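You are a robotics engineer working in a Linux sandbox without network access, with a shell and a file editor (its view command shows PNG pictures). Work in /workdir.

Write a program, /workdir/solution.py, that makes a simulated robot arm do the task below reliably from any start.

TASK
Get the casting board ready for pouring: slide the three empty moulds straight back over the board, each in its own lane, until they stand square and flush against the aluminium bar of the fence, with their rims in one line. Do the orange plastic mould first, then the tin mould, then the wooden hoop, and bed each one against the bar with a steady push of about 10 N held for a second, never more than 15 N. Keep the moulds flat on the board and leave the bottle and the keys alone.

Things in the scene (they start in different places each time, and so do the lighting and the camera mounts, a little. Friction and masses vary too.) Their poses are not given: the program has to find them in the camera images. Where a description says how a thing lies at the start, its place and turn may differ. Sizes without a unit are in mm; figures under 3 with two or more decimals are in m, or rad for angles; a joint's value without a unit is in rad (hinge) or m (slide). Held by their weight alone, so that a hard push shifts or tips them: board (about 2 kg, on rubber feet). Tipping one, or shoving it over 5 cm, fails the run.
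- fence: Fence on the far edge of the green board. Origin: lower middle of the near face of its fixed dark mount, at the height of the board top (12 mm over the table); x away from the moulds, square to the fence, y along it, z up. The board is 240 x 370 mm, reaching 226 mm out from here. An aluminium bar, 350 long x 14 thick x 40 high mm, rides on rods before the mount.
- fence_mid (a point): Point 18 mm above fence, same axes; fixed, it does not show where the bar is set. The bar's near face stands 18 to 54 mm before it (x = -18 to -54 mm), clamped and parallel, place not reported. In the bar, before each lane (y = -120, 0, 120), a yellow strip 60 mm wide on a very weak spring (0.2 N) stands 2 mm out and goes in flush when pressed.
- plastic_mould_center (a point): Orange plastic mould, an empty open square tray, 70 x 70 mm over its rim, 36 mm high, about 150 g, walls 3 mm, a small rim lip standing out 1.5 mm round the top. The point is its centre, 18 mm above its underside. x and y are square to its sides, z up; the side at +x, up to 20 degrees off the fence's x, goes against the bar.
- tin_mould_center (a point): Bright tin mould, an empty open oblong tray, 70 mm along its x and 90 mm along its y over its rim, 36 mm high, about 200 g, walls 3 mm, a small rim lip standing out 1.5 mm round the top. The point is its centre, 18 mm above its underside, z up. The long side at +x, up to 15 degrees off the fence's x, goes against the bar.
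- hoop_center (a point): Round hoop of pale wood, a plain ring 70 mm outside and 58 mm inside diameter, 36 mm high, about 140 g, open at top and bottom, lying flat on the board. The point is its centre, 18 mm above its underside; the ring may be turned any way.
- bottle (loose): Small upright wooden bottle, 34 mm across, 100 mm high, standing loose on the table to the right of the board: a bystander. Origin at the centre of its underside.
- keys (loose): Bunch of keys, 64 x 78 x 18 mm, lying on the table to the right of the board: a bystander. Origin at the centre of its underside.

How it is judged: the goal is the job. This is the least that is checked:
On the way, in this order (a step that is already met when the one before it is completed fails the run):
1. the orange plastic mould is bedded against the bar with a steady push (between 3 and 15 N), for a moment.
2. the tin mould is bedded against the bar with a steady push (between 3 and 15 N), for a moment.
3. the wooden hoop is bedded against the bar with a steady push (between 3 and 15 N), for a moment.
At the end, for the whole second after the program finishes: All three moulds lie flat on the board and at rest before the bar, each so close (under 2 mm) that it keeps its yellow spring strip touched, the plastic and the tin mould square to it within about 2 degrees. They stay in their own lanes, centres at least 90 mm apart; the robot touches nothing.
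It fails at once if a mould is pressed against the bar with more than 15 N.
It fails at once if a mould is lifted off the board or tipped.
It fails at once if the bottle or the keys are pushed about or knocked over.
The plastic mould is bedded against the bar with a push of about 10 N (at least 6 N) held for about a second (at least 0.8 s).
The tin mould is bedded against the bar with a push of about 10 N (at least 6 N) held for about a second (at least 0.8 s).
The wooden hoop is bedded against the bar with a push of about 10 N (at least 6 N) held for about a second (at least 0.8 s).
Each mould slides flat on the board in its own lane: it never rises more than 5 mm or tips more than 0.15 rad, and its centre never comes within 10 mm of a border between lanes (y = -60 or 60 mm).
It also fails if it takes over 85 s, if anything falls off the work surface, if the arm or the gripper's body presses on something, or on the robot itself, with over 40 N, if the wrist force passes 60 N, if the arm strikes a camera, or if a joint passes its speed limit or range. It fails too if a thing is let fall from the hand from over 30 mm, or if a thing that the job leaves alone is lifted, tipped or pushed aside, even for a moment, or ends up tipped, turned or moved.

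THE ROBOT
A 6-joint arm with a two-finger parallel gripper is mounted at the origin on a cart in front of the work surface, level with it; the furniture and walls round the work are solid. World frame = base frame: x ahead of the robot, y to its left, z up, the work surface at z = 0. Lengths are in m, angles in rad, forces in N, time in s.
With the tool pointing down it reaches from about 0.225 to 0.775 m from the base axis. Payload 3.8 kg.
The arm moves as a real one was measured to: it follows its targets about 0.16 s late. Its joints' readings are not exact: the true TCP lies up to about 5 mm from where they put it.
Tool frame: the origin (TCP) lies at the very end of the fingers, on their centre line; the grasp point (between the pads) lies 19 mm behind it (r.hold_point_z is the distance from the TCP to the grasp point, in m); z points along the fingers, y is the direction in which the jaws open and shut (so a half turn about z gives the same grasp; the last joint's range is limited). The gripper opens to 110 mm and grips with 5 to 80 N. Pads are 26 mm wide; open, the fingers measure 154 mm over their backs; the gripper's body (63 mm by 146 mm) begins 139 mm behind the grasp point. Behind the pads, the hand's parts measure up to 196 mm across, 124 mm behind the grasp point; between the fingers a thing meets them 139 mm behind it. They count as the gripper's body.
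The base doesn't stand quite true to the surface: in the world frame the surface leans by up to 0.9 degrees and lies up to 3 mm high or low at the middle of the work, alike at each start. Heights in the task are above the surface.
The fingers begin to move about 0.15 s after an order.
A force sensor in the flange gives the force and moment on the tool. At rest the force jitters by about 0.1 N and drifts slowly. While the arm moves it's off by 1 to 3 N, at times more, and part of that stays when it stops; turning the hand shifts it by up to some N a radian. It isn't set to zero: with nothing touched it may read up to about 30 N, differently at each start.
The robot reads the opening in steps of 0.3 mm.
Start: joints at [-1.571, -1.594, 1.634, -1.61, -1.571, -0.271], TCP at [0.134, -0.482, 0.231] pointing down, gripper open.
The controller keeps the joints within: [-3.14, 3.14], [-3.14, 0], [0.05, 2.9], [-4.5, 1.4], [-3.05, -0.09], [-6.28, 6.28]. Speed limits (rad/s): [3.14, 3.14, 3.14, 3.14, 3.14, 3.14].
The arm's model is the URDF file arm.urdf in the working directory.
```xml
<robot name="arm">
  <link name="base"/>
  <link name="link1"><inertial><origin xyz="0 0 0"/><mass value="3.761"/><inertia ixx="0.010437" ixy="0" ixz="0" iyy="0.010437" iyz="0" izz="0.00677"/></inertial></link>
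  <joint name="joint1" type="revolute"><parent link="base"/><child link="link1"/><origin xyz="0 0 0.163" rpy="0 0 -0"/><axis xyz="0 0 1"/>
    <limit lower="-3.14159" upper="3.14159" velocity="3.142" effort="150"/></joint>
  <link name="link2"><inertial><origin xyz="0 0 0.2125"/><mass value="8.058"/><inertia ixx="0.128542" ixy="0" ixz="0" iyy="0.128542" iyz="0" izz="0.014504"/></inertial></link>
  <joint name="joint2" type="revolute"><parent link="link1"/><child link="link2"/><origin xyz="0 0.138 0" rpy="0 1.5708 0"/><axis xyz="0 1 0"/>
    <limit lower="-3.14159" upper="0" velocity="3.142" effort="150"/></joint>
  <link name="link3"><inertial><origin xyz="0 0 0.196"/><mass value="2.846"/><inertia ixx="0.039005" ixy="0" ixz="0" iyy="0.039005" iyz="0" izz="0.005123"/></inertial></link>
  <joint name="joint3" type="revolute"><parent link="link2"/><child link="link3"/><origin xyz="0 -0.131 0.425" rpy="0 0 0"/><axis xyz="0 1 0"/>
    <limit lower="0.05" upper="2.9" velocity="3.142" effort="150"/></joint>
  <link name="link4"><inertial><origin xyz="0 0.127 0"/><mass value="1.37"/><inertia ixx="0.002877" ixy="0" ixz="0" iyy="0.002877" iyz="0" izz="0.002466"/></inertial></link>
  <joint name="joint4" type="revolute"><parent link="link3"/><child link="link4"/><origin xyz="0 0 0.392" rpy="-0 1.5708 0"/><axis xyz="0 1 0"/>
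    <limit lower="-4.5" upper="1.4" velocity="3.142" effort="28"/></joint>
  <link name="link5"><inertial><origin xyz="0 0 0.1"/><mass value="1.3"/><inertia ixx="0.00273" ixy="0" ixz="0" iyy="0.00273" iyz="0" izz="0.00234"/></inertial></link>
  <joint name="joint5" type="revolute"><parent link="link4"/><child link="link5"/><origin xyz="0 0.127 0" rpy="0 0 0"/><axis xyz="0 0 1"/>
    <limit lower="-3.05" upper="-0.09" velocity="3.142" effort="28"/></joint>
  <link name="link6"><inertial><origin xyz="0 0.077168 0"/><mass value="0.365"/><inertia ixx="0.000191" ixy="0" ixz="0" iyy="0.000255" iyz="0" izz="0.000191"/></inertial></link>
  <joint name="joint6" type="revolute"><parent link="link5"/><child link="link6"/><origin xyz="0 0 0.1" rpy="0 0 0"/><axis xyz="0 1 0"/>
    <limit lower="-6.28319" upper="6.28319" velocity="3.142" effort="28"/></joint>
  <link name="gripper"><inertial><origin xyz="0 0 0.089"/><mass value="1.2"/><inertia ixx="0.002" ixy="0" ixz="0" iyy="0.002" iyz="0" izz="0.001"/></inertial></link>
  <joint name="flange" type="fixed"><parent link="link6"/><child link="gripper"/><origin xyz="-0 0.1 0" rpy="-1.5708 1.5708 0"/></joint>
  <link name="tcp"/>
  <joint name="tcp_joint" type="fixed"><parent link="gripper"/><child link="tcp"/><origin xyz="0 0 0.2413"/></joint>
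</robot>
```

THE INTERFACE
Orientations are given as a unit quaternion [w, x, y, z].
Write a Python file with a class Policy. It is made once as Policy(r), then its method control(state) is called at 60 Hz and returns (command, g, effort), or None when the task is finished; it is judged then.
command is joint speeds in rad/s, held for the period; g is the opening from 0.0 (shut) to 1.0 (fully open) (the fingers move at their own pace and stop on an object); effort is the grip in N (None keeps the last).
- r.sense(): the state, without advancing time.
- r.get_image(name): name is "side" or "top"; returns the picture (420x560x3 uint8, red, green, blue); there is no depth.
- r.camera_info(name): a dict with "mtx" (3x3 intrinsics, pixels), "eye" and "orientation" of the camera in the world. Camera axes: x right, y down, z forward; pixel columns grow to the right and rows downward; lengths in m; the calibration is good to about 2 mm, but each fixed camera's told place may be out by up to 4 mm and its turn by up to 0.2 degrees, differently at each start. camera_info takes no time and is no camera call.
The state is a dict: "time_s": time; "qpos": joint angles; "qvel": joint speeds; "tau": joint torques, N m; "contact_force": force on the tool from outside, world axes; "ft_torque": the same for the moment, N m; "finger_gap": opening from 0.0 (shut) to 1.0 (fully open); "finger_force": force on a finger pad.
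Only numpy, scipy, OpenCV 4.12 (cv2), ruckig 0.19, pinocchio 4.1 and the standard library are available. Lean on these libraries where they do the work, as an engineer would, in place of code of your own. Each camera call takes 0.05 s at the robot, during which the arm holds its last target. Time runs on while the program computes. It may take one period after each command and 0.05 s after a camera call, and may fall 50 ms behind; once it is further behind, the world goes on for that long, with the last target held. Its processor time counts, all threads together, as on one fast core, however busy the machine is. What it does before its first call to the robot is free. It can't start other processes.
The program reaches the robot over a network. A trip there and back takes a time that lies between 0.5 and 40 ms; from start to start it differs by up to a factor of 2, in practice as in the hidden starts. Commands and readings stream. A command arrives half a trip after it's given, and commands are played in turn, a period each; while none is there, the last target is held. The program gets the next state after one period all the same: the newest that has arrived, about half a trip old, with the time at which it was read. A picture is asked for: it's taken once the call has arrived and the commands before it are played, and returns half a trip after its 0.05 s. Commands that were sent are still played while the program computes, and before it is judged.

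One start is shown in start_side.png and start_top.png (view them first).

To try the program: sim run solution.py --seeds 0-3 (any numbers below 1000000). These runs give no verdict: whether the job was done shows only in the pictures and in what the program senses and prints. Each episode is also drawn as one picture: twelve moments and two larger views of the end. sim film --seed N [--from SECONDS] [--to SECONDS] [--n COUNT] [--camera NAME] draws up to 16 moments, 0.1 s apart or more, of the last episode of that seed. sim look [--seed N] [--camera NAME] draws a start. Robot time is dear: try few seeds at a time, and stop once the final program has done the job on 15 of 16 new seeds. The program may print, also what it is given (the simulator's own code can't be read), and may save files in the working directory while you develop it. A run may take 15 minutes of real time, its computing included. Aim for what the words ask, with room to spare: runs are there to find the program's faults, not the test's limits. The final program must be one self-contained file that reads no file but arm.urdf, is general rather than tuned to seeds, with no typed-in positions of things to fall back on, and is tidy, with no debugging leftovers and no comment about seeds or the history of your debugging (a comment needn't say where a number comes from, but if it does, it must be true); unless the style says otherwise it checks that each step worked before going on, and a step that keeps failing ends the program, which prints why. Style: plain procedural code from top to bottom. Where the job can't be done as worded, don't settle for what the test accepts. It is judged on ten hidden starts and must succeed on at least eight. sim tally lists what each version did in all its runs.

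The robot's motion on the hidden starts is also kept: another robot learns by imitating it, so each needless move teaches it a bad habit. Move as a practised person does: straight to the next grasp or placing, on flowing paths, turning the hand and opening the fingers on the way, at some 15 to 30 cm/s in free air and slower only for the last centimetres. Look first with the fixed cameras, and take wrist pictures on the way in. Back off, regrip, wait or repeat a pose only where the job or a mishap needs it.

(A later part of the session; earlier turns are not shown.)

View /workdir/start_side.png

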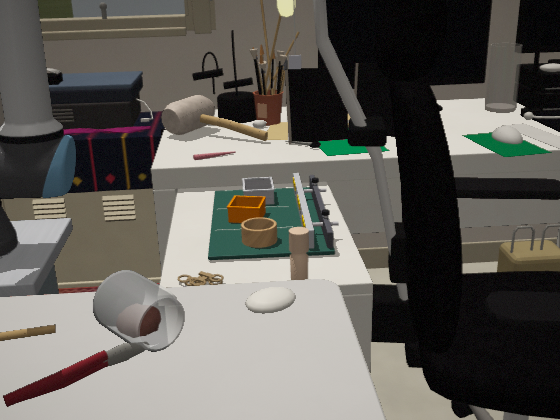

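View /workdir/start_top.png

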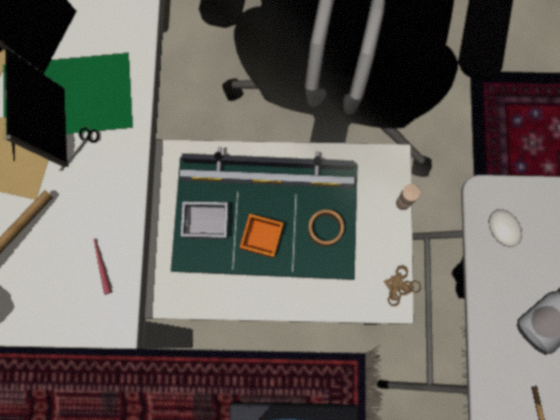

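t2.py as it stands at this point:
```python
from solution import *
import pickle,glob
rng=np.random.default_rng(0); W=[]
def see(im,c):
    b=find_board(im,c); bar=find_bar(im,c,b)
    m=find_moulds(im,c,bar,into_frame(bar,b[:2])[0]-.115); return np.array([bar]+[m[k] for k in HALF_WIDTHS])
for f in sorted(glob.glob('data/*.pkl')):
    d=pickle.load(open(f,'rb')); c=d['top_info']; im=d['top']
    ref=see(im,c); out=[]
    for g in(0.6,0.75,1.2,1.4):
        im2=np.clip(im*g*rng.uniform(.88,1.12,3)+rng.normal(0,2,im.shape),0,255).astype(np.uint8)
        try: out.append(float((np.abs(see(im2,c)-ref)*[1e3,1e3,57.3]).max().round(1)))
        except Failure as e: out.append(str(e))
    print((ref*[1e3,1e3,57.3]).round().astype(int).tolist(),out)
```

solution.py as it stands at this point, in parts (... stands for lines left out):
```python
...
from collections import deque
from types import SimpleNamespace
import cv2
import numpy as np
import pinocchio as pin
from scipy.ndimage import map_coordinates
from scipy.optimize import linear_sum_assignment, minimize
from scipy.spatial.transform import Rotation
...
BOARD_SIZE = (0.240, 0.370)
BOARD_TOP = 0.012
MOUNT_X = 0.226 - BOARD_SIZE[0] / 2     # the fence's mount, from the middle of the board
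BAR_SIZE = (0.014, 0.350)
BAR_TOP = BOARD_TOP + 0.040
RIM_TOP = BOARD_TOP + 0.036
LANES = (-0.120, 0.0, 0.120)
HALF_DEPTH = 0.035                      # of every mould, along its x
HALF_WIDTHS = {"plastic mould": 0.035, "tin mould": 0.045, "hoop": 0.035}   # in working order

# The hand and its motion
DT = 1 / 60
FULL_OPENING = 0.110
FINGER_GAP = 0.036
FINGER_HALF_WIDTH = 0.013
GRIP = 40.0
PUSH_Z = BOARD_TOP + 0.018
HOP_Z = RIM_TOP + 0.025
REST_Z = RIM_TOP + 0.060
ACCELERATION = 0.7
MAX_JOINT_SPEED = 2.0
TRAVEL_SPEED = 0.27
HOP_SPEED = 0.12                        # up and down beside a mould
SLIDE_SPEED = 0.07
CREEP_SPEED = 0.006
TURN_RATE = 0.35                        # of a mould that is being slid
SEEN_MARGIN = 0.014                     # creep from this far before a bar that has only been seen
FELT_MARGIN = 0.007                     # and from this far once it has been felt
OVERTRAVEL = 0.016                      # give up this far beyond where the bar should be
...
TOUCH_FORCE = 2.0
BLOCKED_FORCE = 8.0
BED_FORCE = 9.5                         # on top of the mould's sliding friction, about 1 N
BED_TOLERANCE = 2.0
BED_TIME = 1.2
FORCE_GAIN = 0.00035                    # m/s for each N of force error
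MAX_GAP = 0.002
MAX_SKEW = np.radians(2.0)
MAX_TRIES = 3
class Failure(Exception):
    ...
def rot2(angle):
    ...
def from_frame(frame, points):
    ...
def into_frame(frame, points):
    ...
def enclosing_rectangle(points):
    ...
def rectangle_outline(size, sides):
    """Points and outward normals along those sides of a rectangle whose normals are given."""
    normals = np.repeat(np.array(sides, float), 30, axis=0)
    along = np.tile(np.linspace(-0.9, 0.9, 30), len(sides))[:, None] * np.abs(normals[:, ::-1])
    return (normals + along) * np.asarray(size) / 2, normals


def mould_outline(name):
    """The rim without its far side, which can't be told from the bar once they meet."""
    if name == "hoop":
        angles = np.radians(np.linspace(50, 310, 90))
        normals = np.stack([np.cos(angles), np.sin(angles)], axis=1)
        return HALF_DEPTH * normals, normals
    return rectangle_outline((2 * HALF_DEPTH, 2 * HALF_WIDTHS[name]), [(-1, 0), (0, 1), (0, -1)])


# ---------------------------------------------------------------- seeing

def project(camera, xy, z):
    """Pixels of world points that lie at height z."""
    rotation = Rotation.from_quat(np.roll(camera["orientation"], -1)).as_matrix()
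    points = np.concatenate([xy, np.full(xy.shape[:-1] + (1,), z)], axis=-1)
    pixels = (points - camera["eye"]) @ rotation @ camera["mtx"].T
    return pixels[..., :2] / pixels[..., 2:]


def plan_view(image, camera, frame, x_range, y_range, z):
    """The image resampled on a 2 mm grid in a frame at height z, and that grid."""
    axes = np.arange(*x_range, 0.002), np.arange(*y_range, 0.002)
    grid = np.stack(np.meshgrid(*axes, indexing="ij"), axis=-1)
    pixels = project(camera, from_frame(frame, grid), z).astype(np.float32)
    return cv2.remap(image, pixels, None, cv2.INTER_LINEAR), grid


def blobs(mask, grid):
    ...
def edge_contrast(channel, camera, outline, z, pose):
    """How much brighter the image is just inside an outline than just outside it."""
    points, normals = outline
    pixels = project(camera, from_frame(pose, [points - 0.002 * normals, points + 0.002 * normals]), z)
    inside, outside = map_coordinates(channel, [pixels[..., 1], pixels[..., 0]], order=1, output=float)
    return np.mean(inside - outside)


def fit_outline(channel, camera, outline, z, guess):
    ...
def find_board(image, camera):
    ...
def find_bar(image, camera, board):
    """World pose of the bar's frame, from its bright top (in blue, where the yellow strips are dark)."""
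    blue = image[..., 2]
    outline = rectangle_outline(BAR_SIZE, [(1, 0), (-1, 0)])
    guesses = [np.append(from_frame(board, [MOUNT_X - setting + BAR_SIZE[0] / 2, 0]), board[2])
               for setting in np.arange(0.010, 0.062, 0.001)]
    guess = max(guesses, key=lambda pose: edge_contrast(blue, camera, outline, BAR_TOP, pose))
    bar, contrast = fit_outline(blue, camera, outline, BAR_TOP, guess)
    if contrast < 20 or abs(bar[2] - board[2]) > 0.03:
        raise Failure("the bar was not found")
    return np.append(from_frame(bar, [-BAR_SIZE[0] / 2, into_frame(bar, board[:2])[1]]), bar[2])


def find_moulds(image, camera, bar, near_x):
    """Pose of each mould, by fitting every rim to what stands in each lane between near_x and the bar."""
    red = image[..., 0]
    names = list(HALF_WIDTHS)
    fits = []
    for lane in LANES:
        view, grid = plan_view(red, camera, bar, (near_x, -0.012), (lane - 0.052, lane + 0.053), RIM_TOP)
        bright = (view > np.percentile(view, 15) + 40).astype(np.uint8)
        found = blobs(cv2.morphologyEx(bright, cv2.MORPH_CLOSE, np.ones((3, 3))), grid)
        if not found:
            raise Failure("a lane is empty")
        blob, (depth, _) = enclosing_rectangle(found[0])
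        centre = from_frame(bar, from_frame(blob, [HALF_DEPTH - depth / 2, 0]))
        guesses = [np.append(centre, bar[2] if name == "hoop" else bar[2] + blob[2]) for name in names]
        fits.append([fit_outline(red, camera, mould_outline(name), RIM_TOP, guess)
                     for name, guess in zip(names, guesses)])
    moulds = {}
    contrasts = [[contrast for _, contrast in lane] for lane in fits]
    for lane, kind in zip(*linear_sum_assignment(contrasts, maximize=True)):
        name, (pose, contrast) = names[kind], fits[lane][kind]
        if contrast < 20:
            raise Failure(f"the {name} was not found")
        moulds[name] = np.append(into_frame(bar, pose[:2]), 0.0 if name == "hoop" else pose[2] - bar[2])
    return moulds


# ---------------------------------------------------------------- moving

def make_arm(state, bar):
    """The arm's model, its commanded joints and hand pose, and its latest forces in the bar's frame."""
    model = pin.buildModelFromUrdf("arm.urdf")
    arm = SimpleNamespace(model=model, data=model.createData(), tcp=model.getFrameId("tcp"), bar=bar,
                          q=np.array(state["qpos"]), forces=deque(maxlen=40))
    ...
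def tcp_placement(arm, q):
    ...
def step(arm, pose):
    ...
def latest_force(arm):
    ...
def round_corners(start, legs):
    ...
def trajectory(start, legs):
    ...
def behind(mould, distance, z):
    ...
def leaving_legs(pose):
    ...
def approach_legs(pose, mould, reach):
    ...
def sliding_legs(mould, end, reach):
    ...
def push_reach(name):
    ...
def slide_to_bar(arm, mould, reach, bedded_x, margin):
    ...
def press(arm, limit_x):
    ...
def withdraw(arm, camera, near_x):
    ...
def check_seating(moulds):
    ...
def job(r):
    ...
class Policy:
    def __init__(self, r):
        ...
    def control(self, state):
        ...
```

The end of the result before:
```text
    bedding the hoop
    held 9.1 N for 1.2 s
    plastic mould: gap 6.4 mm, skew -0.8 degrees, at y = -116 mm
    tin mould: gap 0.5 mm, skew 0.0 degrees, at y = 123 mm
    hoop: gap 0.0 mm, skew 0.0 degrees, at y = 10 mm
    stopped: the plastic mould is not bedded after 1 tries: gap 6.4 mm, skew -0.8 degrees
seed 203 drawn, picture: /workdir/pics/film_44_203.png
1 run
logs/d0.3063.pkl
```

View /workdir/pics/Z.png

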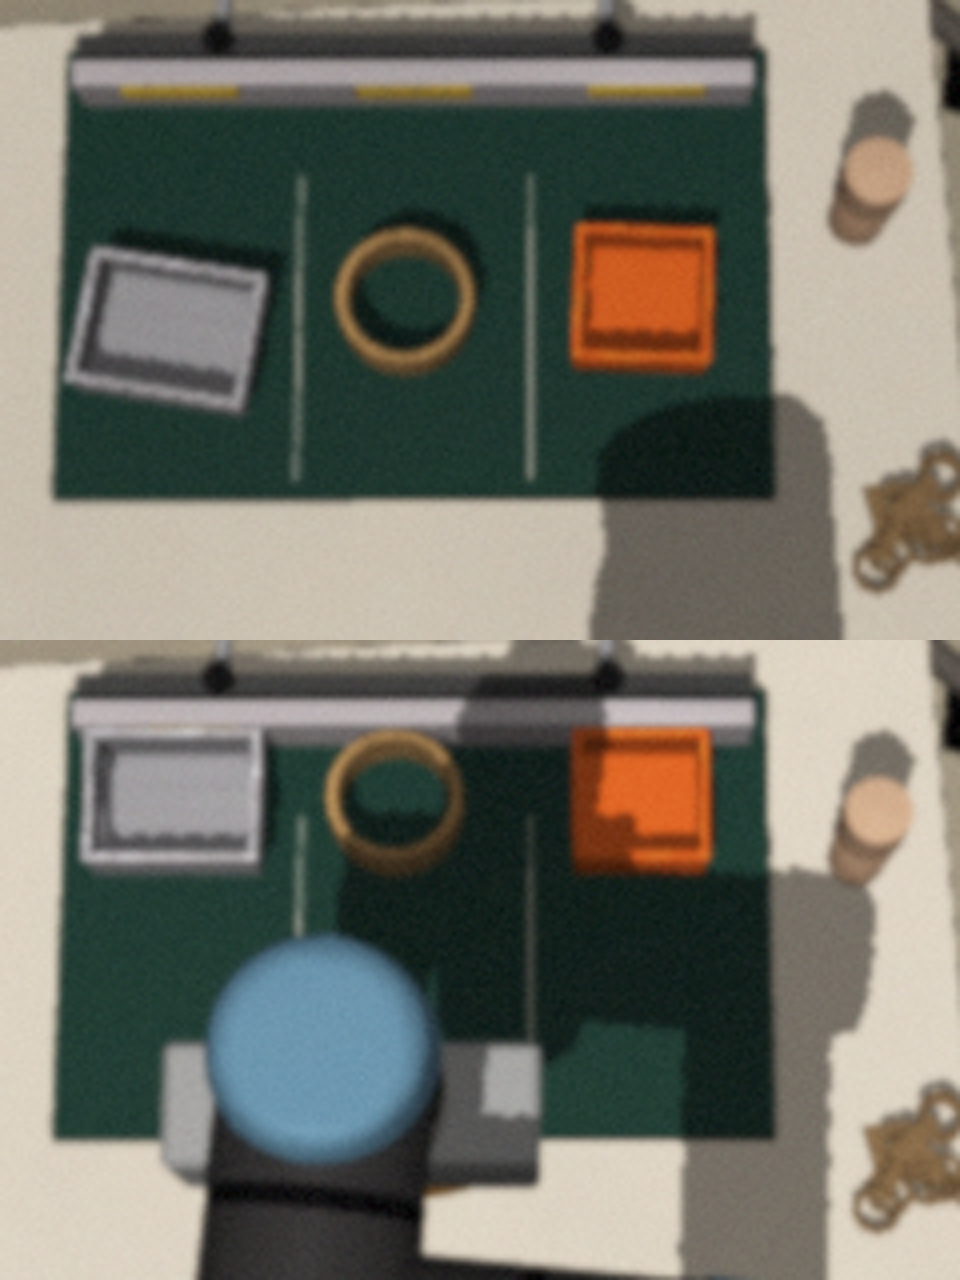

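```bash
cd /workdir; cp solution.py old.py; python3 - <<'E'
s=open('solution.py').read()
a=s.index('def mould_outline'); b=s.index('# ---------------------------------------------------------------- seeing')
s=s[:a]+'''def mould_outline(name):
    """Both edges of a rim, less the far outer one, which can't be told from the bar once they meet."""
    if name == "hoop":
        angles = np.radians(np.arange(0, 360, 4))
        inner_normals = np.stack([np.cos(angles), np.sin(angles)], axis=1)
        outer_normals = inner_normals[inner_normals[:, 0] < 0.65]
        outer, inner = HALF_DEPTH * outer_normals, (HALF_DEPTH - HOOP_WALL) * inner_normals
    else:
        size = 2 * np.array([HALF_DEPTH, HALF_WIDTHS[name]])
        outer, outer_normals = rectangle_outline(size, [(-1, 0), (0, 1), (0, -1)])
        inner, inner_normals = rectangle_outline(size - 2 * TRAY_RIM, [(-1, 0), (1, 0), (0, 1), (0, -1)])
    return np.vstack([outer, inner]), np.vstack([outer_normals, -inner_normals])


'''+s[b:]
a=s.index('def find_moulds'); b=s.index('# ---------------------------------------------------------------- moving')
s=s[:a]+'''def search_lanes(view, grid, outline):
    """For each lane, the pose on the grid of a plan view at which an outline has most contrast."""
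    points, normals = outline
    yaws = np.radians(np.arange(-24, 25, 4))
    middle = 32
    scores = []
    for yaw in yaws:
        kernel = np.zeros((2 * middle + 1,) * 2, np.float32)
        for side in (1, -1):
            cells = (points - side * PIXEL * normals) @ rot2(yaw).T / PIXEL
            np.add.at(kernel, tuple(middle + np.round(cells).astype(int).T), side)
        scores.append(cv2.filter2D(view, cv2.CV_32F, kernel, borderType=cv2.BORDER_REPLICATE))
    poses = []
    for lane in LANES:
        allowed = (np.abs(grid[..., 1] - lane) < 0.03) & (grid[..., 0] < 0.006 - HALF_DEPTH)
        turn, row, column = np.unravel_index(np.argmax(np.where(allowed, scores, -np.inf)), np.shape(scores))
        poses.append(np.append(grid[row, column], yaws[turn]))
    return poses


def find_moulds(image, camera, bar, near_x):
    """Pose of each mould between near_x and the bar: every rim is tried in every lane."""
    red = image[..., 0]
    view, grid = plan_view(red, camera, bar, (near_x, 0.005), (-0.185, 0.185), RIM_TOP)
    fits = []
    for name in HALF_WIDTHS:
        outline = mould_outline(name)
        guesses = [np.append(from_frame(bar, pose[:2]), bar[2] + pose[2])
                   for pose in search_lanes(view, grid, outline)]
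        fits.append([fit_outline(red, camera, outline, RIM_TOP, guess) for guess in guesses])
    _, lanes = linear_sum_assignment([[contrast for _, contrast in row] for row in fits], maximize=True)
    moulds = {}
    for name, row, lane in zip(HALF_WIDTHS, fits, lanes):
        pose, contrast = row[lane]
        if contrast < MIN_CONTRAST:
            raise Failure(f"the {name} was not found")
        moulds[name] = np.append(into_frame(bar, pose[:2]), 0.0 if name == "hoop" else pose[2] - bar[2])
    return moulds


'''+s[b:]
def rep(a,b):
    global s
    assert s.count(a)==1,a
    s=s.replace(a,b)
rep('''# The hand and its motion''','''TRAY_RIM = 0.0045                       # wall and lip
HOOP_WALL = 0.006

# Seeing
PIXEL = 0.002                           # about one pixel of the top camera, on the board
MIN_CONTRAST = 12                       # grey levels across an edge

# The hand and its motion''')
rep('# in working order\n\n','# in working order\n')
rep('np.arange(*x_range, 0.002), np.arange(*y_range, 0.002)','np.arange(*x_range, PIXEL), np.arange(*y_range, PIXEL)')
rep('on a 2 mm grid in','on a grid in')
rep('[points - 0.002 * normals, points + 0.002 * normals]','[points - PIXEL * normals, points + PIXEL * normals]')
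rep('if contrast < 20 or','if contrast < MIN_CONTRAST or')
open('solution.py','w').write(s)
E
cat > t4.py <<'E'
import solution as S, old as O, pickle,glob,numpy as np,time
np.set_printoptions(suppress=True,linewidth=200)
_l=S.linear_sum_assignment; C=[]
def l(c,maximize):
    import itertools
    c=np.array(c); t=sorted(c[range(3),p].sum() for p in itertools.permutations(range(3))); r=_l(c,maximize=True); C.append((c[r].round(),round(t[-1]-t[-2]))); return r
S.linear_sum_assignment=l
A=lambda m:np.array([m[k] for k in S.HALF_WIDTHS])*[1e3,1e3,57.3]
for f in sorted(glob.glob('data/*.pkl')):
    d=pickle.load(open(f,'rb')); c=d['top_info']; im=d['top']; b=S.find_board(im,c); bar=S.find_bar(im,c,b); x=S.into_frame(bar,b[:2])[0]-.115
    t=time.process_time();n=A(S.find_moulds(im,c,bar,x));t=time.process_time()-t
    print((n-A(O.find_moulds(im,c,bar,x))).round(1).ravel(),C[-1],round(t,2))
for f in sorted(glob.glob('logs/d*.pkl')):
    L,p=pickle.load(open(f,'rb'));c=p['cam'];im=p['ims'][0]; b=S.find_board(im,c); bar=S.find_bar(im,c,b)
    print(f,A(S.find_moulds(im,c,bar,-.19)).round(1).ravel(),C[-1])
    print(A(S.find_moulds(p['ims'][-1],c,bar,-.095)).round(1).ravel(),C[-1])
E
python3 t4.py; python3 t2.py | sed 's/.*\]\] //' | paste - - - -
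```

```text
[ 0.1 -0.2  0.5  0.2  0.1 -0.1  0.3  0.   0. ] (array([60., 58., 84.]), 35) 0.11
[ 0.4 -0.2 -0.2  0.4  0.1  0.1  0.1  0.1  0. ] (array([48., 51., 71.]), 33) 0.1
[ 0.4 -0.3 -0.1  0.3 -0.2 -0.   0.2  0.   0. ] (array([62., 55., 90.]), 39) 0.11
[ 0.2 -0.1 -0.2  0.4 -0.3 -0.1  0.1  0.   0. ] (array([64., 61., 76.]), 37) 0.11
[ 0.1 -0.3 -0.  -0.1  0.  -0.3  0.1  0.   0. ] (array([57., 56., 89.]), 33) 0.1
[ 0.3 -0.1  0.   0.1 -0.4  0.  -0.1 -0.   0. ] (array([47., 52., 82.]), 32) 0.1
[ 0.3  0.  -0.   0.2  0.  -0.   0.  -0.   0. ] (array([37., 41., 66.]), 23) 0.1
[ 0.2  0.  -0.   0.1 -0.1  0.1  0.1  0.   0. ] (array([49., 53., 79.]), 33) 0.1
[ 0.2  0.1  0.   0.1 -0.1  0.1 -0.  -0.   0. ] (array([47., 50., 84.]), 37) 0.11
[-0.1  0.   0.   0.1 -0.1 -0.   0.1 -0.   0. ] (array([48., 57., 80.]), 31) 0.1
[0.2 0.2 0.1 0.2 0.  0.9 0.1 0.1 0. ] (array([53., 62., 72.]), 32) 0.1
[ 0.2 -0.1 -0.1  0.2 -0.2  0.1  0.2  0.1  0. ] (array([62., 63., 94.]), 43) 0.1
[ 0.  -0.1 -0.1  0.1 -0.2 -0.1  0.1  0.   0. ] (array([58., 63., 92.]), 38) 0.1
[ 0.2 -0.1 -0.1  0.3 -0.2 -0.2  0.2  0.   0. ] (array([60., 63., 68.]), 41) 0.1
[ 0.2 -0.   0.2  0.  -0.2  0.3  0.  -0.1  0. ] (array([50., 57., 79.]), 30) 0.11
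[ 0.3 -0.   0.3  0.1  0.1 -0.1  0.1 -0.   0. ] (array([62., 60., 89.]), 38) 0.11
[ 1.9 -0.4 -0.1  0.7 -0.5  0.3  0.5  0.1  0. ] (array([59., 48., 81.]), 24) 0.1
[ 0.  -0.   0.   0.1  0.1  0.1 -0.  -0.   0. ] (array([60., 62., 73.]), 32) 0.1
[-0.  -0.   0.   0.1 -0.2  0.2  0.   0.   0. ] (array([52., 63., 84.]), 35) 0.1
[ 0.3  0.   0.   0.2 -0.2 -0.1  0.3 -0.   0. ] (array([48., 53., 84.]), 29) 0.1
[-0.1 -0.3  0.1  0.  -0.   0.4  0.  -0.   0. ] (array([59., 58., 86.]), 35) 0.1
[ 0.  -0.2  0.1  0.3 -0.1  0.2  0.3 -0.   0. ] (array([58., 59., 79.]), 35) 0.1
[ 0.4 -0.  -0.   0.4 -0.2 -0.   0.3  0.   0. ] (array([62., 56., 76.]), 38) 0.1
[ 0.8  0.5  0.   1.  -0.1  0.3  1.1  0.3  0. ] (array([46., 54., 81.]), 25) 0.1
[ 0.4 -0.1  0.1 -0.  -0.4  0.6  0.1  0.1  0. ] (array([53., 48., 69.]), 31) 0.1
[-0.  -0.1  0.2  0.  -0.1 -0.3 -0.1 -0.   0. ] (array([38., 52., 69.]), 27) 0.1
[ 0.9  0.2  0.5  0.  -0.1 -0.1  0.1  0.   0. ] (array([49., 53., 81.]), 33) 0.1
[ 0.1 -0.2  0.6  0.  -0.1 -0.   0.3 -0.   0. ] (array([48., 50., 75.]), 30) 0.1
[ 0.   0.  -0.   0.   0.  -0.   0.   0.1  0. ] (array([49., 55., 79.]), 31) 0.1
[ 0.8 -0.2  0.   0.7  0.  -0.1  0.  -0.   0. ] (array([66., 64., 77.]), 43) 0.1
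[ 0.2 -0.   0.   0.1 -0.1  0.2  0.   0.1  0. ] (array([46., 55., 64.]), 34) 0.1
[ 0.1 -0.3 -0.   0.1 -0.1 -0.1 -0.1 -0.   0. ] (array([57., 58., 77.]), 32) 0.1
logs/d0.3063.pkl [-107.7 -116.5   -2.  -125.2  123.2   -9.4 -108.6    3.7    0. ] (array([55., 49., 66.]), 32)
[ -35.6 -116.3   -0.3  -35.6  123.    -0.3  -35.     9.8    0. ] (array([42., 60., 47.]), 26)
logs/d0.3115.pkl [-103.7    5.3  -15.6 -103.7  118.5   -6.6  -88.2 -114.5    0. ] (array([47., 52., 82.]), 30)
[ -34.1    4.3   -0.4  -34.5  117.9   -0.1  -34.  -114.2    0. ] (array([49., 59., 85.]), 23)
[0.1, 0.1, 0.0, 0.3]	[0.1, 0.1, 0.1, 0.6]	[0.2, 0.0, 0.1, 0.4]	[0.2, 0.1, 0.1, 0.2]
[0.3, 0.3, 0.4, 0.4]	[0.1, 0.1, 0.0, 0.1]	[0.2, 0.1, 0.1, 0.0]	[0.1, 0.1, 0.1, 0.1]
[0.1, 0.1, 0.1, 0.3]	[0.1, 0.1, 0.2, 0.5]	[0.1, 0.0, 0.1, 0.1]	[0.1, 0.2, 0.5, 1.0]
[0.1, 0.1, 0.1, 0.5]	[0.1, 0.1, 0.1, 0.1]	[0.1, 0.1, 0.1, 0.6]	[0.1, 0.1, 0.1, 0.9]
[0.1, 0.0, 0.3, 0.6]	[0.2, 0.1, 0.4, 0.8]	[0.1, 0.1, 0.1, 0.1]	[0.1, 0.1, 0.1, 0.1]
[0.2, 0.1, 0.1, 0.3]	[0.1, 0.3, 0.2, 0.2]	[0.2, 0.1, 0.1, 0.3]	[0.1, 0.1, 0.1, 1.1]
[0.1, 0.1, 0.1, 0.1]	[0.1, 0.1, 0.0, 0.1]	[0.1, 0.1, 0.0, 0.1]	[0.1, 0.1, 0.2, 0.1]
[0.1, 0.1, 0.1, 0.5]	[0.2, 0.1, 0.0, 1.0]	[0.1, 0.2, 0.2, 0.1]	[0.2, 0.1, 0.1, 0.3]
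```

```bash
cd /workdir; (sim run solution.py --seeds 205; sim run solution.py --seeds 300-307) | grep -v -e bedding -e printed | cut -c1-130
```

```text
seed 205: ran (23.64 s, 0.13 s of it while the program computed)
  peaks (forces smoothed over 0.04 s; joint_speed as a share of its limit): {'wrist_N': 11.25, 'joint_speed': 0.25}
    held 9.3 N for 1.2 s
    held 9.4 N for 1.2 s
    held 9.0 N for 1.2 s
    plastic mould: gap 0.5 mm, skew -0.1 degrees, at y = 116 mm
    tin mould: gap 0.3 mm, skew 0.0 degrees, at y = -115 mm
    hoop: gap 0.2 mm, skew 0.0 degrees, at y = 6 mm
    all three moulds are bedded
seed 205 drawn, picture: /workdir/pics/film_45_205.png
1 run
seed 300: ran (21.55 s, 0.14 s of it while the program computed)
  peaks (forces smoothed over 0.04 s; joint_speed as a share of its limit): {'wrist_N': 11.54, 'joint_speed': 0.24}
    held 9.3 N for 1.2 s
    held 9.4 N for 1.2 s
    held 9.2 N for 1.2 s
    plastic mould: gap 0.5 mm, skew -0.4 degrees, at y = 0 mm
    tin mould: gap 0.2 mm, skew 0.2 degrees, at y = 123 mm
    hoop: gap -0.5 mm, skew 0.0 degrees, at y = -116 mm
    all three moulds are bedded
seed 301: ran (23.14 s, 0.14 s of it while the program computed)
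  peaks (forces smoothed over 0.04 s; joint_speed as a share of its limit): {'wrist_N': 12.24, 'joint_speed': 0.27}
    held 9.5 N for 1.2 s
    held 9.7 N for 1.2 s
    held 9.1 N for 1.2 s
    plastic mould: gap 0.5 mm, skew -0.1 degrees, at y = 124 mm
    tin mould: gap 0.4 mm, skew -0.1 degrees, at y = 2 mm
    hoop: gap -0.4 mm, skew 0.0 degrees, at y = -121 mm
    all three moulds are bedded
seed 302: ran (20.33 s, 0.14 s of it while the program computed)
  peaks (forces smoothed over 0.04 s; joint_speed as a share of its limit): {'wrist_N': 11.72, 'joint_speed': 0.2}
    held 9.5 N for 1.2 s
    held 9.5 N for 1.2 s
    held 9.1 N for 1.2 s
    plastic mould: gap 0.3 mm, skew -0.2 degrees, at y = -123 mm
    tin mould: gap 0.5 mm, skew 0.2 degrees, at y = 6 mm
    hoop: gap -0.5 mm, skew 0.0 degrees, at y = 116 mm
    all three moulds are bedded
seed 303: ran (20.79 s, 0.13 s of it while the program computed)
  peaks (forces smoothed over 0.04 s; joint_speed as a share of its limit): {'wrist_N': 11.5, 'joint_speed': 0.25}
    held 9.4 N for 1.2 s
    held 9.4 N for 1.2 s
    held 8.9 N for 1.2 s
    plastic mould: gap 0.4 mm, skew -0.3 degrees, at y = 117 mm
    tin mould: gap 0.4 mm, skew -0.6 degrees, at y = -3 mm
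    hoop: gap 0.1 mm, skew 0.0 degrees, at y = -119 mm
    all three moulds are bedded
seed 304: ran (23.7 s, 0.13 s of it while the program computed)
  peaks (forces smoothed over 0.04 s; joint_speed as a share of its limit): {'wrist_N': 10.9, 'joint_speed': 0.22}
    held 9.3 N for 1.2 s
    held 9.2 N for 1.2 s
    held 9.1 N for 1.2 s
    plastic mould: gap 0.4 mm, skew 0.1 degrees, at y = -125 mm
    tin mould: gap 0.2 mm, skew -0.2 degrees, at y = 123 mm
    hoop: gap -0.6 mm, skew 0.0 degrees, at y = 1 mm
    all three moulds are bedded
seed 305: ran (22.91 s, 0.13 s of it while the program computed)
  peaks (forces smoothed over 0.04 s; joint_speed as a share of its limit): {'wrist_N': 11.25, 'joint_speed': 0.21}
    held 9.1 N for 1.2 s
    held 9.2 N for 1.2 s
    held 9.0 N for 1.2 s
    plastic mould: gap 0.7 mm, skew 0.3 degrees, at y = -125 mm
    tin mould: gap 0.4 mm, skew -0.7 degrees, at y = 2 mm
    hoop: gap -0.2 mm, skew 0.0 degrees, at y = 125 mm
    all three moulds are bedded
seed 306: ran (23.23 s, 0.14 s of it while the program computed)
  peaks (forces smoothed over 0.04 s; joint_speed as a share of its limit): {'wrist_N': 11.86, 'joint_speed': 0.27}
    held 9.5 N for 1.2 s
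    held 9.4 N for 1.2 s
    held 9.0 N for 1.2 s
    plastic mould: gap 0.2 mm, skew -1.1 degrees, at y = 123 mm
    tin mould: gap 0.1 mm, skew 0.1 degrees, at y = -123 mm
    hoop: gap -0.2 mm, skew 0.0 degrees, at y = 2 mm
    all three moulds are bedded
seed 307: ran (22.32 s, 0.15 s of it while the program computed)
  peaks (forces smoothed over 0.04 s; joint_speed as a share of its limit): {'wrist_N': 11.85, 'joint_speed': 0.2}
    held 9.5 N for 1.2 s
    held 9.3 N for 1.2 s
    held 9.0 N for 1.2 s
    plastic mould: gap 0.4 mm, skew -0.2 degrees, at y = -123 mm
    tin mould: gap 0.2 mm, skew -0.4 degrees, at y = 116 mm
    hoop: gap 0.5 mm, skew 0.0 degrees, at y = 1 mm
    all three moulds are bedded
seed 300 drawn, picture: /workdir/pics/film_53_300.png
seed 301 drawn, picture: /workdir/pics/film_53_301.png
seed 302 drawn, picture: /workdir/pics/film_53_302.png
seed 303 drawn, picture: /workdir/pics/film_53_303.png
seed 304 drawn, picture: /workdir/pics/film_53_304.png
seed 305 drawn, picture: /workdir/pics/film_53_305.png
seed 306 drawn, picture: /workdir/pics/film_53_306.png
seed 307 drawn, picture: /workdir/pics/film_53_307.png
8 run
```

```bash
cd /workdir; sim run solution.py --seeds 308-315 | grep -v -e bedding -e printed | cut -c1-130; sim film --seed 307 --from 3 --to 9.5 --n 16; sim tally
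python3 - <<'E'
import cv2,glob,numpy as np
R=[cv2.imread(sorted(glob.glob('pics/film_*_%d.png'%s))[0]) for s in range(300,316)]
R=[r[790:1030,130:470] for r in R]
cv2.imwrite('pics/E.png',cv2.resize(np.vstack([np.hstack(R[i:i+4]) for i in range(0,16,4)]),None,fx=1.4,fy=1.4))
E
```

View /workdir/pics/E.png

```text
seed 308: ran (22.87 s, 0.14 s of it while the program computed)
  peaks (forces smoothed over 0.04 s; joint_speed as a share of its limit): {'wrist_N': 11.96, 'joint_speed': 0.27}
    held 8.8 N for 1.2 s
    held 9.4 N for 1.2 s
    held 9.3 N for 1.2 s
    plastic mould: gap 0.2 mm, skew 0.0 degrees, at y = 116 mm
    tin mould: gap 0.1 mm, skew -0.1 degrees, at y = -0 mm
    hoop: gap -0.3 mm, skew 0.0 degrees, at y = -119 mm
    all three moulds are bedded
seed 309: ran (19.52 s, 0.13 s of it while the program computed)
  peaks (forces smoothed over 0.04 s; joint_speed as a share of its limit): {'wrist_N': 12.2, 'joint_speed': 0.2}
    held 9.5 N for 1.2 s
    held 9.5 N for 1.2 s
    held 9.2 N for 1.2 s
    plastic mould: gap -0.2 mm, skew 0.2 degrees, at y = -120 mm
    tin mould: gap 0.4 mm, skew -0.3 degrees, at y = -2 mm
    hoop: gap -0.7 mm, skew 0.0 degrees, at y = 119 mm
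    all three moulds are bedded
seed 310: ran (22.15 s, 0.14 s of it while the program computed)
  peaks (forces smoothed over 0.04 s; joint_speed as a share of its limit): {'wrist_N': 12.16, 'joint_speed': 0.21}
    held 9.4 N for 1.2 s
    held 9.4 N for 1.2 s
    held 9.0 N for 1.2 s
    plastic mould: gap 0.5 mm, skew -0.1 degrees, at y = -123 mm
    tin mould: gap 0.4 mm, skew -0.2 degrees, at y = 116 mm
    hoop: gap 0.6 mm, skew 0.0 degrees, at y = -4 mm
    all three moulds are bedded
seed 311: ran (21.15 s, 0.14 s of it while the program computed)
  peaks (forces smoothed over 0.04 s; joint_speed as a share of its limit): {'wrist_N': 11.51, 'joint_speed': 0.26}
    held 9.6 N for 1.2 s
    held 9.4 N for 1.2 s
    held 9.1 N for 1.2 s
    plastic mould: gap 0.4 mm, skew 0.3 degrees, at y = 120 mm
    tin mould: gap 0.0 mm, skew 0.1 degrees, at y = -3 mm
    hoop: gap -0.0 mm, skew 0.0 degrees, at y = -123 mm
    all three moulds are bedded
seed 312: ran (22.76 s, 0.13 s of it while the program computed)
  peaks (forces smoothed over 0.04 s; joint_speed as a share of its limit): {'wrist_N': 12.05, 'joint_speed': 0.21}
    held 9.6 N for 1.2 s
    held 9.4 N for 1.2 s
    held 8.9 N for 1.2 s
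    plastic mould: gap 0.3 mm, skew 0.1 degrees, at y = -121 mm
    tin mould: gap 0.2 mm, skew -0.0 degrees, at y = 5 mm
    hoop: gap 0.3 mm, skew 0.0 degrees, at y = 116 mm
    all three moulds are bedded
seed 313: ran (22.42 s, 0.12 s of it while the program computed)
  peaks (forces smoothed over 0.04 s; joint_speed as a share of its limit): {'wrist_N': 11.0, 'joint_speed': 0.25}
    held 9.3 N for 1.2 s
    held 9.2 N for 1.2 s
    held 9.2 N for 1.2 s
    plastic mould: gap 0.3 mm, skew -0.1 degrees, at y = 118 mm
    tin mould: gap 0.2 mm, skew -0.3 degrees, at y = 1 mm
    hoop: gap -0.8 mm, skew 0.0 degrees, at y = -108 mm
    all three moulds are bedded
seed 314: ran (22.02 s, 0.14 s of it while the program computed)
  peaks (forces smoothed over 0.04 s; joint_speed as a share of its limit): {'wrist_N': 11.76, 'joint_speed': 0.24}
    held 9.4 N for 1.2 s
    held 9.4 N for 1.2 s
    held 8.9 N for 1.2 s
    plastic mould: gap 0.9 mm, skew -0.1 degrees, at y = 0 mm
    tin mould: gap -0.1 mm, skew 0.3 degrees, at y = -116 mm
    hoop: gap 1.2 mm, skew 0.0 degrees, at y = 117 mm
    all three moulds are bedded
seed 315: ran (21.89 s, 0.13 s of it while the program computed)
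  peaks (forces smoothed over 0.04 s; joint_speed as a share of its limit): {'wrist_N': 11.94, 'joint_speed': 0.22}
    held 9.4 N for 1.2 s
    held 9.2 N for 1.2 s
    held 9.1 N for 1.2 s
    plastic mould: gap 0.0 mm, skew -1.1 degrees, at y = -4 mm
    tin mould: gap 0.2 mm, skew 0.1 degrees, at y = 121 mm
    hoop: gap -0.0 mm, skew 0.0 degrees, at y = -124 mm
    all three moulds are bedded
seed 308 drawn, picture: /workdir/pics/film_61_308.png
seed 309 drawn, picture: /workdir/pics/film_61_309.png
seed 310 drawn, picture: /workdir/pics/film_61_310.png
seed 311 drawn, picture: /workdir/pics/film_61_311.png
seed 312 drawn, picture: /workdir/pics/film_61_312.png
seed 313 drawn, picture: /workdir/pics/film_61_313.png
seed 314 drawn, picture: /workdir/pics/film_61_314.png
seed 315 drawn, picture: /workdir/pics/film_61_315.png
8 run
picture: /workdir/pics/part_0_307.png
version 1, probe.py: 32 runs, on seeds 0-11,100-119; peak wrist force 0 N, highest fall 0 mm, largest shift of a thing to be left alone 0 mm
version 2, exp.py: 1 runs, on seeds 0; peak wrist force 11 N, highest fall 0 mm, largest shift of a thing to be left alone 0 mm
version 3, dev.py: 3 runs, on seeds 1-3; peak wrist force 13 N, highest fall 0 mm, largest shift of a thing to be left alone 0 mm
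version 4, dev.py: 1 runs, on seeds 5; peak wrist force 12 N, highest fall 0 mm, largest shift of a thing to be left alone 0 mm
version 5, solution.py: 6 runs, on seeds 200-205; peak wrist force 12 N, highest fall 0 mm, largest shift of a thing to be left alone 0 mm
version 6, dev.py: 1 runs, on seeds 203; peak wrist force 12 N, highest fall 0 mm, largest shift of a thing to be left alone 0 mm
version 7, solution.py as it stands: 17 runs, on seeds 205,300-315; peak wrist force 12 N, highest fall 0 mm, largest shift of a thing to be left alone 0 mm
```

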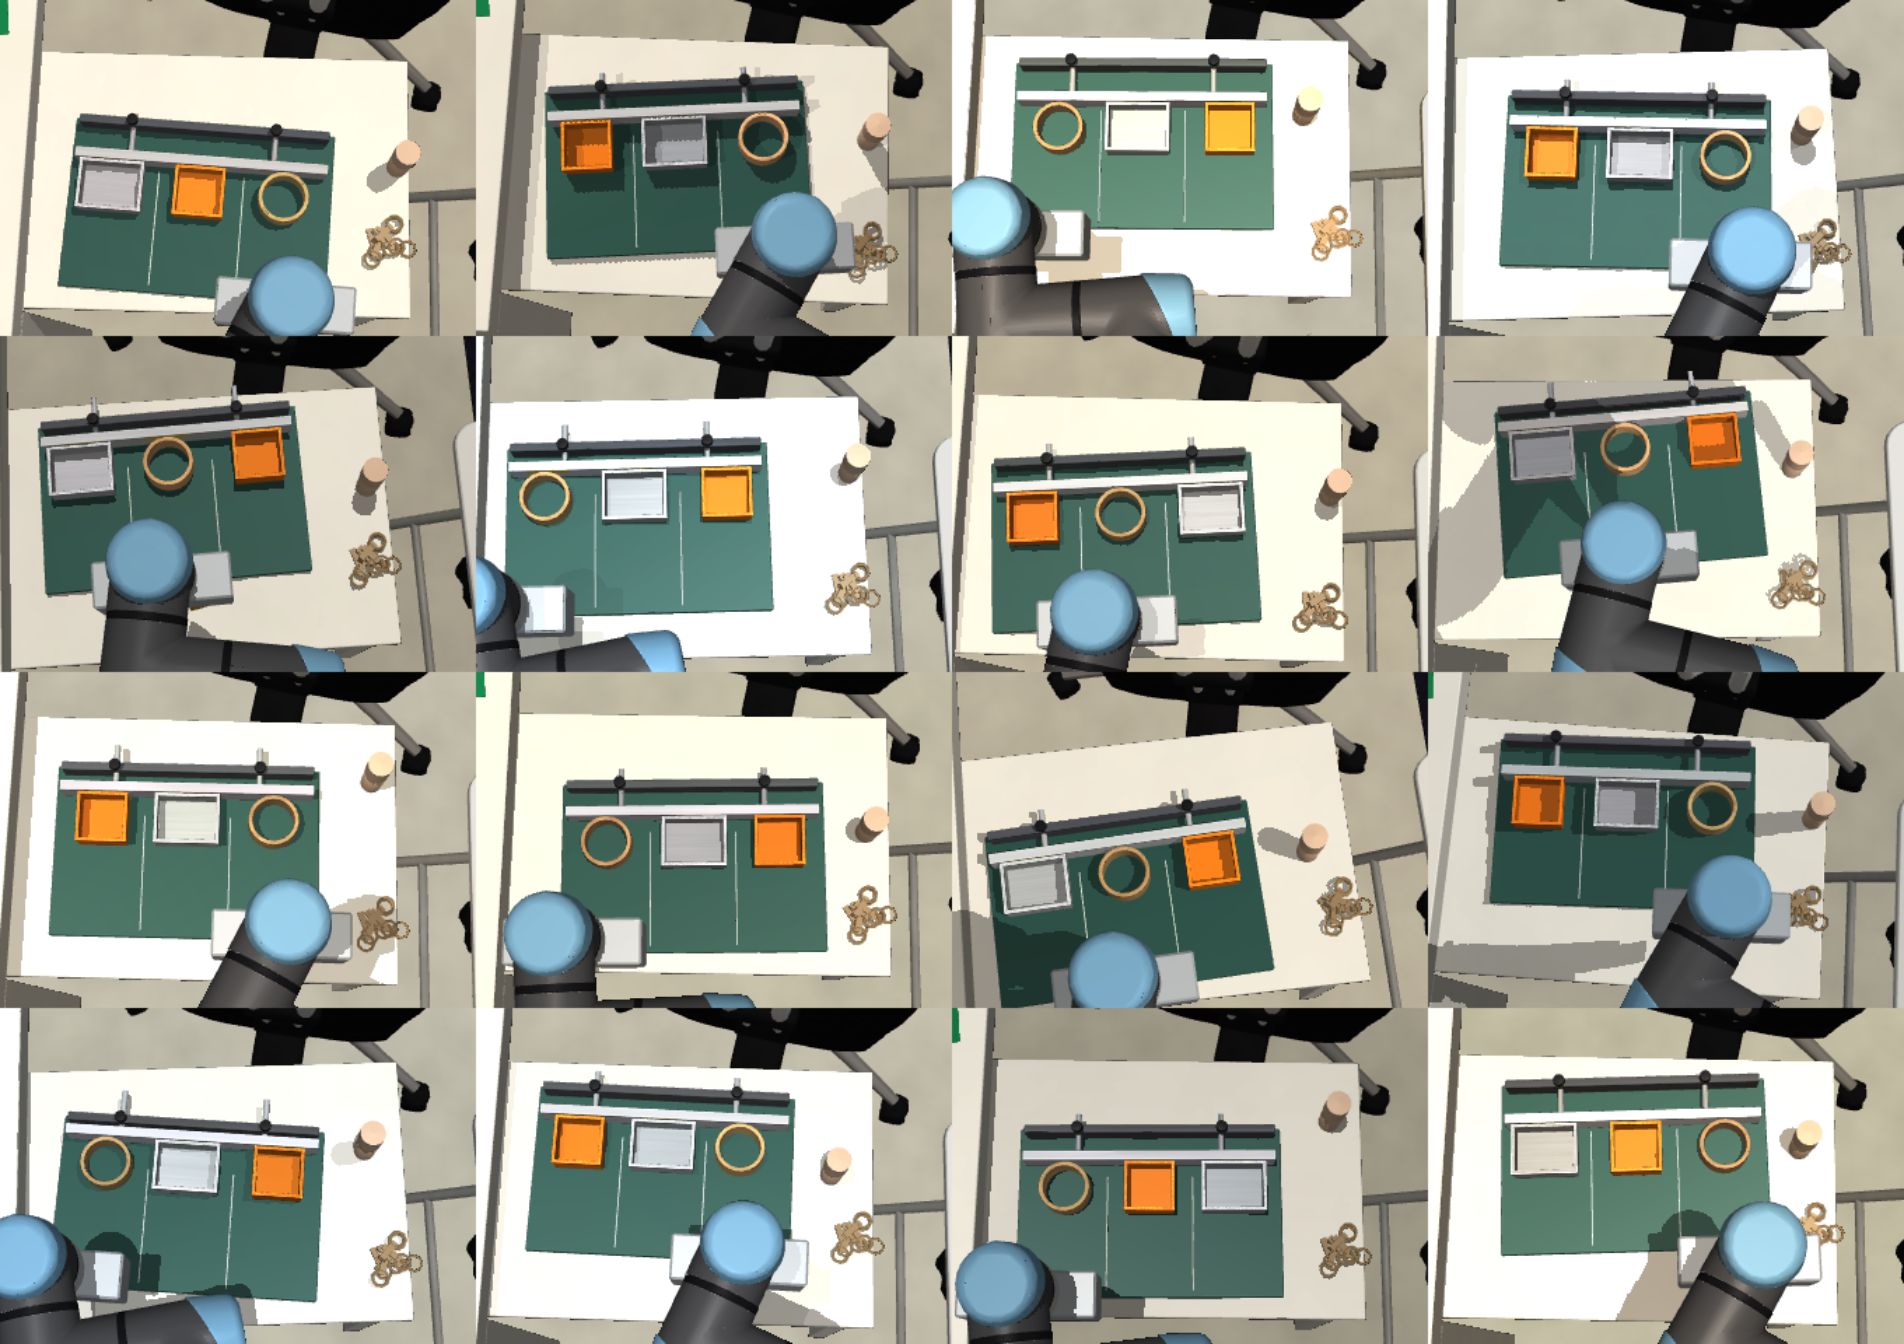

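View /workdir/pics/part_0_307.png

```bash
cd /workdir; sed -n 1,70p solution.py; grep -n -i -e seed -e pickle -e "open(" solution.py; rm -rf dev.py old.py exp.py vis.py fault.py devtail.py t?.py plot.py show.py view.py probe.py data logs __pycache__; ls
```

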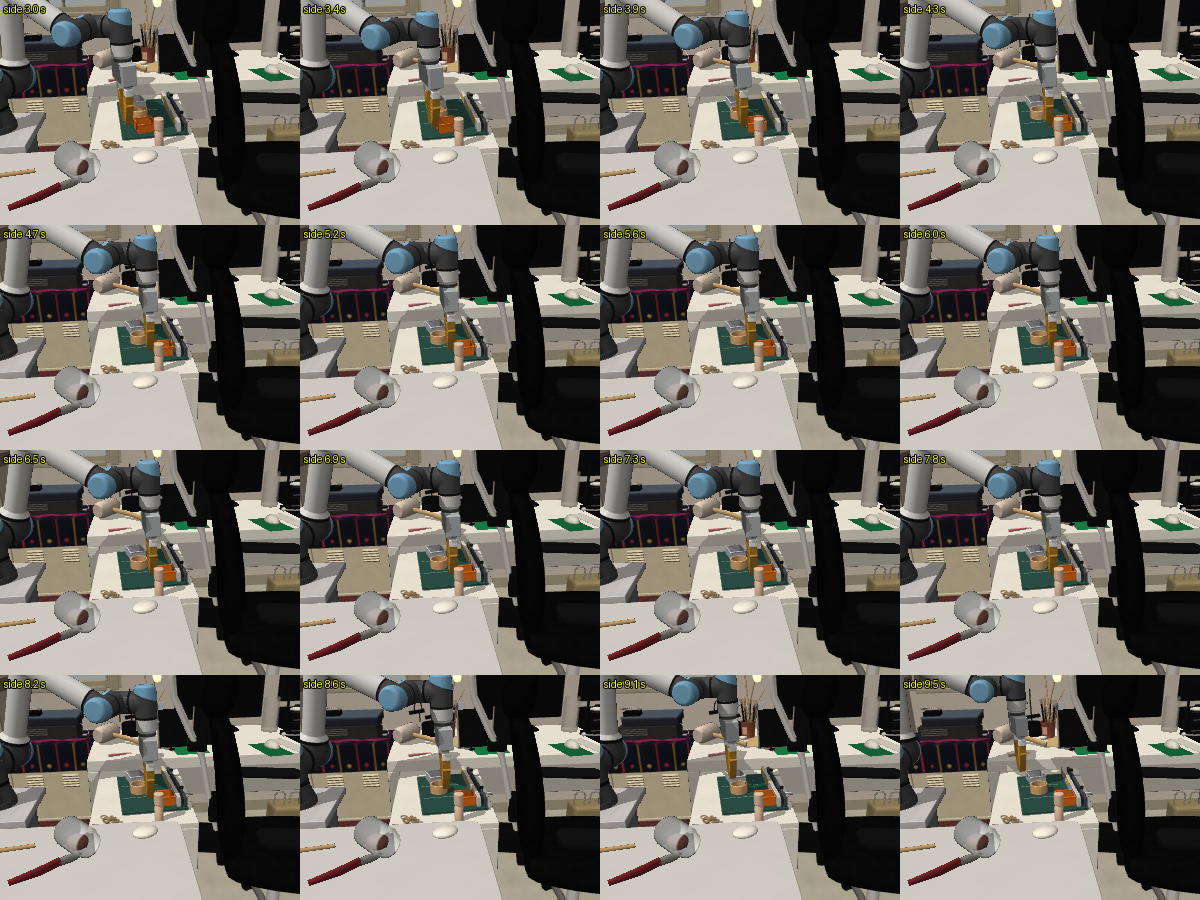

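```text
"""Slide three moulds against the bar of a casting board and bed each with a 10 N push.

The top camera gives the board, the bar and the moulds. The hand points down with its fingers a
little apart and pushes each mould from behind: the two fingers steer a tray square and cradle the
hoop. The bar is then felt for with the force sensor.

Plane poses are (x, y, yaw) and hand poses (x, y, z, yaw). Mould and hand poses are in the bar's
frame: origin at the middle of its near face, x into the bar, y along it.
"""
from collections import deque
from types import SimpleNamespace

import cv2
import numpy as np
import pinocchio as pin
from scipy.ndimage import map_coordinates
from scipy.optimize import linear_sum_assignment, minimize
from scipy.spatial.transform import Rotation

# The scene
BOARD_SIZE = (0.240, 0.370)
BOARD_TOP = 0.012
MOUNT_X = 0.226 - BOARD_SIZE[0] / 2     # the fence's mount, from the middle of the board
BAR_SIZE = (0.014, 0.350)
BAR_TOP = BOARD_TOP + 0.040
RIM_TOP = BOARD_TOP + 0.036
LANES = (-0.120, 0.0, 0.120)
HALF_DEPTH = 0.035                      # of every mould, along its x
HALF_WIDTHS = {"plastic mould": 0.035, "tin mould": 0.045, "hoop": 0.035}   # in working order
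TRAY_RIM = 0.0045                       # wall and lip
HOOP_WALL = 0.006

# Seeing
PIXEL = 0.002                           # about one pixel of the top camera, on the board
MIN_CONTRAST = 12                       # grey levels across an edge

# The hand and its motion
DT = 1 / 60
FULL_OPENING = 0.110
FINGER_GAP = 0.036
FINGER_HALF_WIDTH = 0.013
GRIP = 40.0
PUSH_Z = BOARD_TOP + 0.018
HOP_Z = RIM_TOP + 0.025
REST_Z = RIM_TOP + 0.060
ACCELERATION = 0.7
MAX_JOINT_SPEED = 2.0
TRAVEL_SPEED = 0.27
HOP_SPEED = 0.12                        # up and down beside a mould
SLIDE_SPEED = 0.07
CREEP_SPEED = 0.006
TURN_RATE = 0.35                        # of a mould that is being slid
SEEN_MARGIN = 0.014                     # creep from this far before a bar that has only been seen
FELT_MARGIN = 0.007                     # and from this far once it has been felt
OVERTRAVEL = 0.016                      # give up this far beyond where the bar should be

# Bedding and checking
TOUCH_FORCE = 2.0
BLOCKED_FORCE = 8.0
BED_FORCE = 9.5                         # on top of the mould's sliding friction, about 1 N
BED_TOLERANCE = 2.0
BED_TIME = 1.2
FORCE_GAIN = 0.00035                    # m/s for each N of force error
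MAX_GAP = 0.002
MAX_SKEW = np.radians(2.0)
MAX_TRIES = 3


class Failure(Exception):
    """The job can't go on; the message says why."""
arm.urdf
pics
solution.py
start_side.png
start_top.png
```

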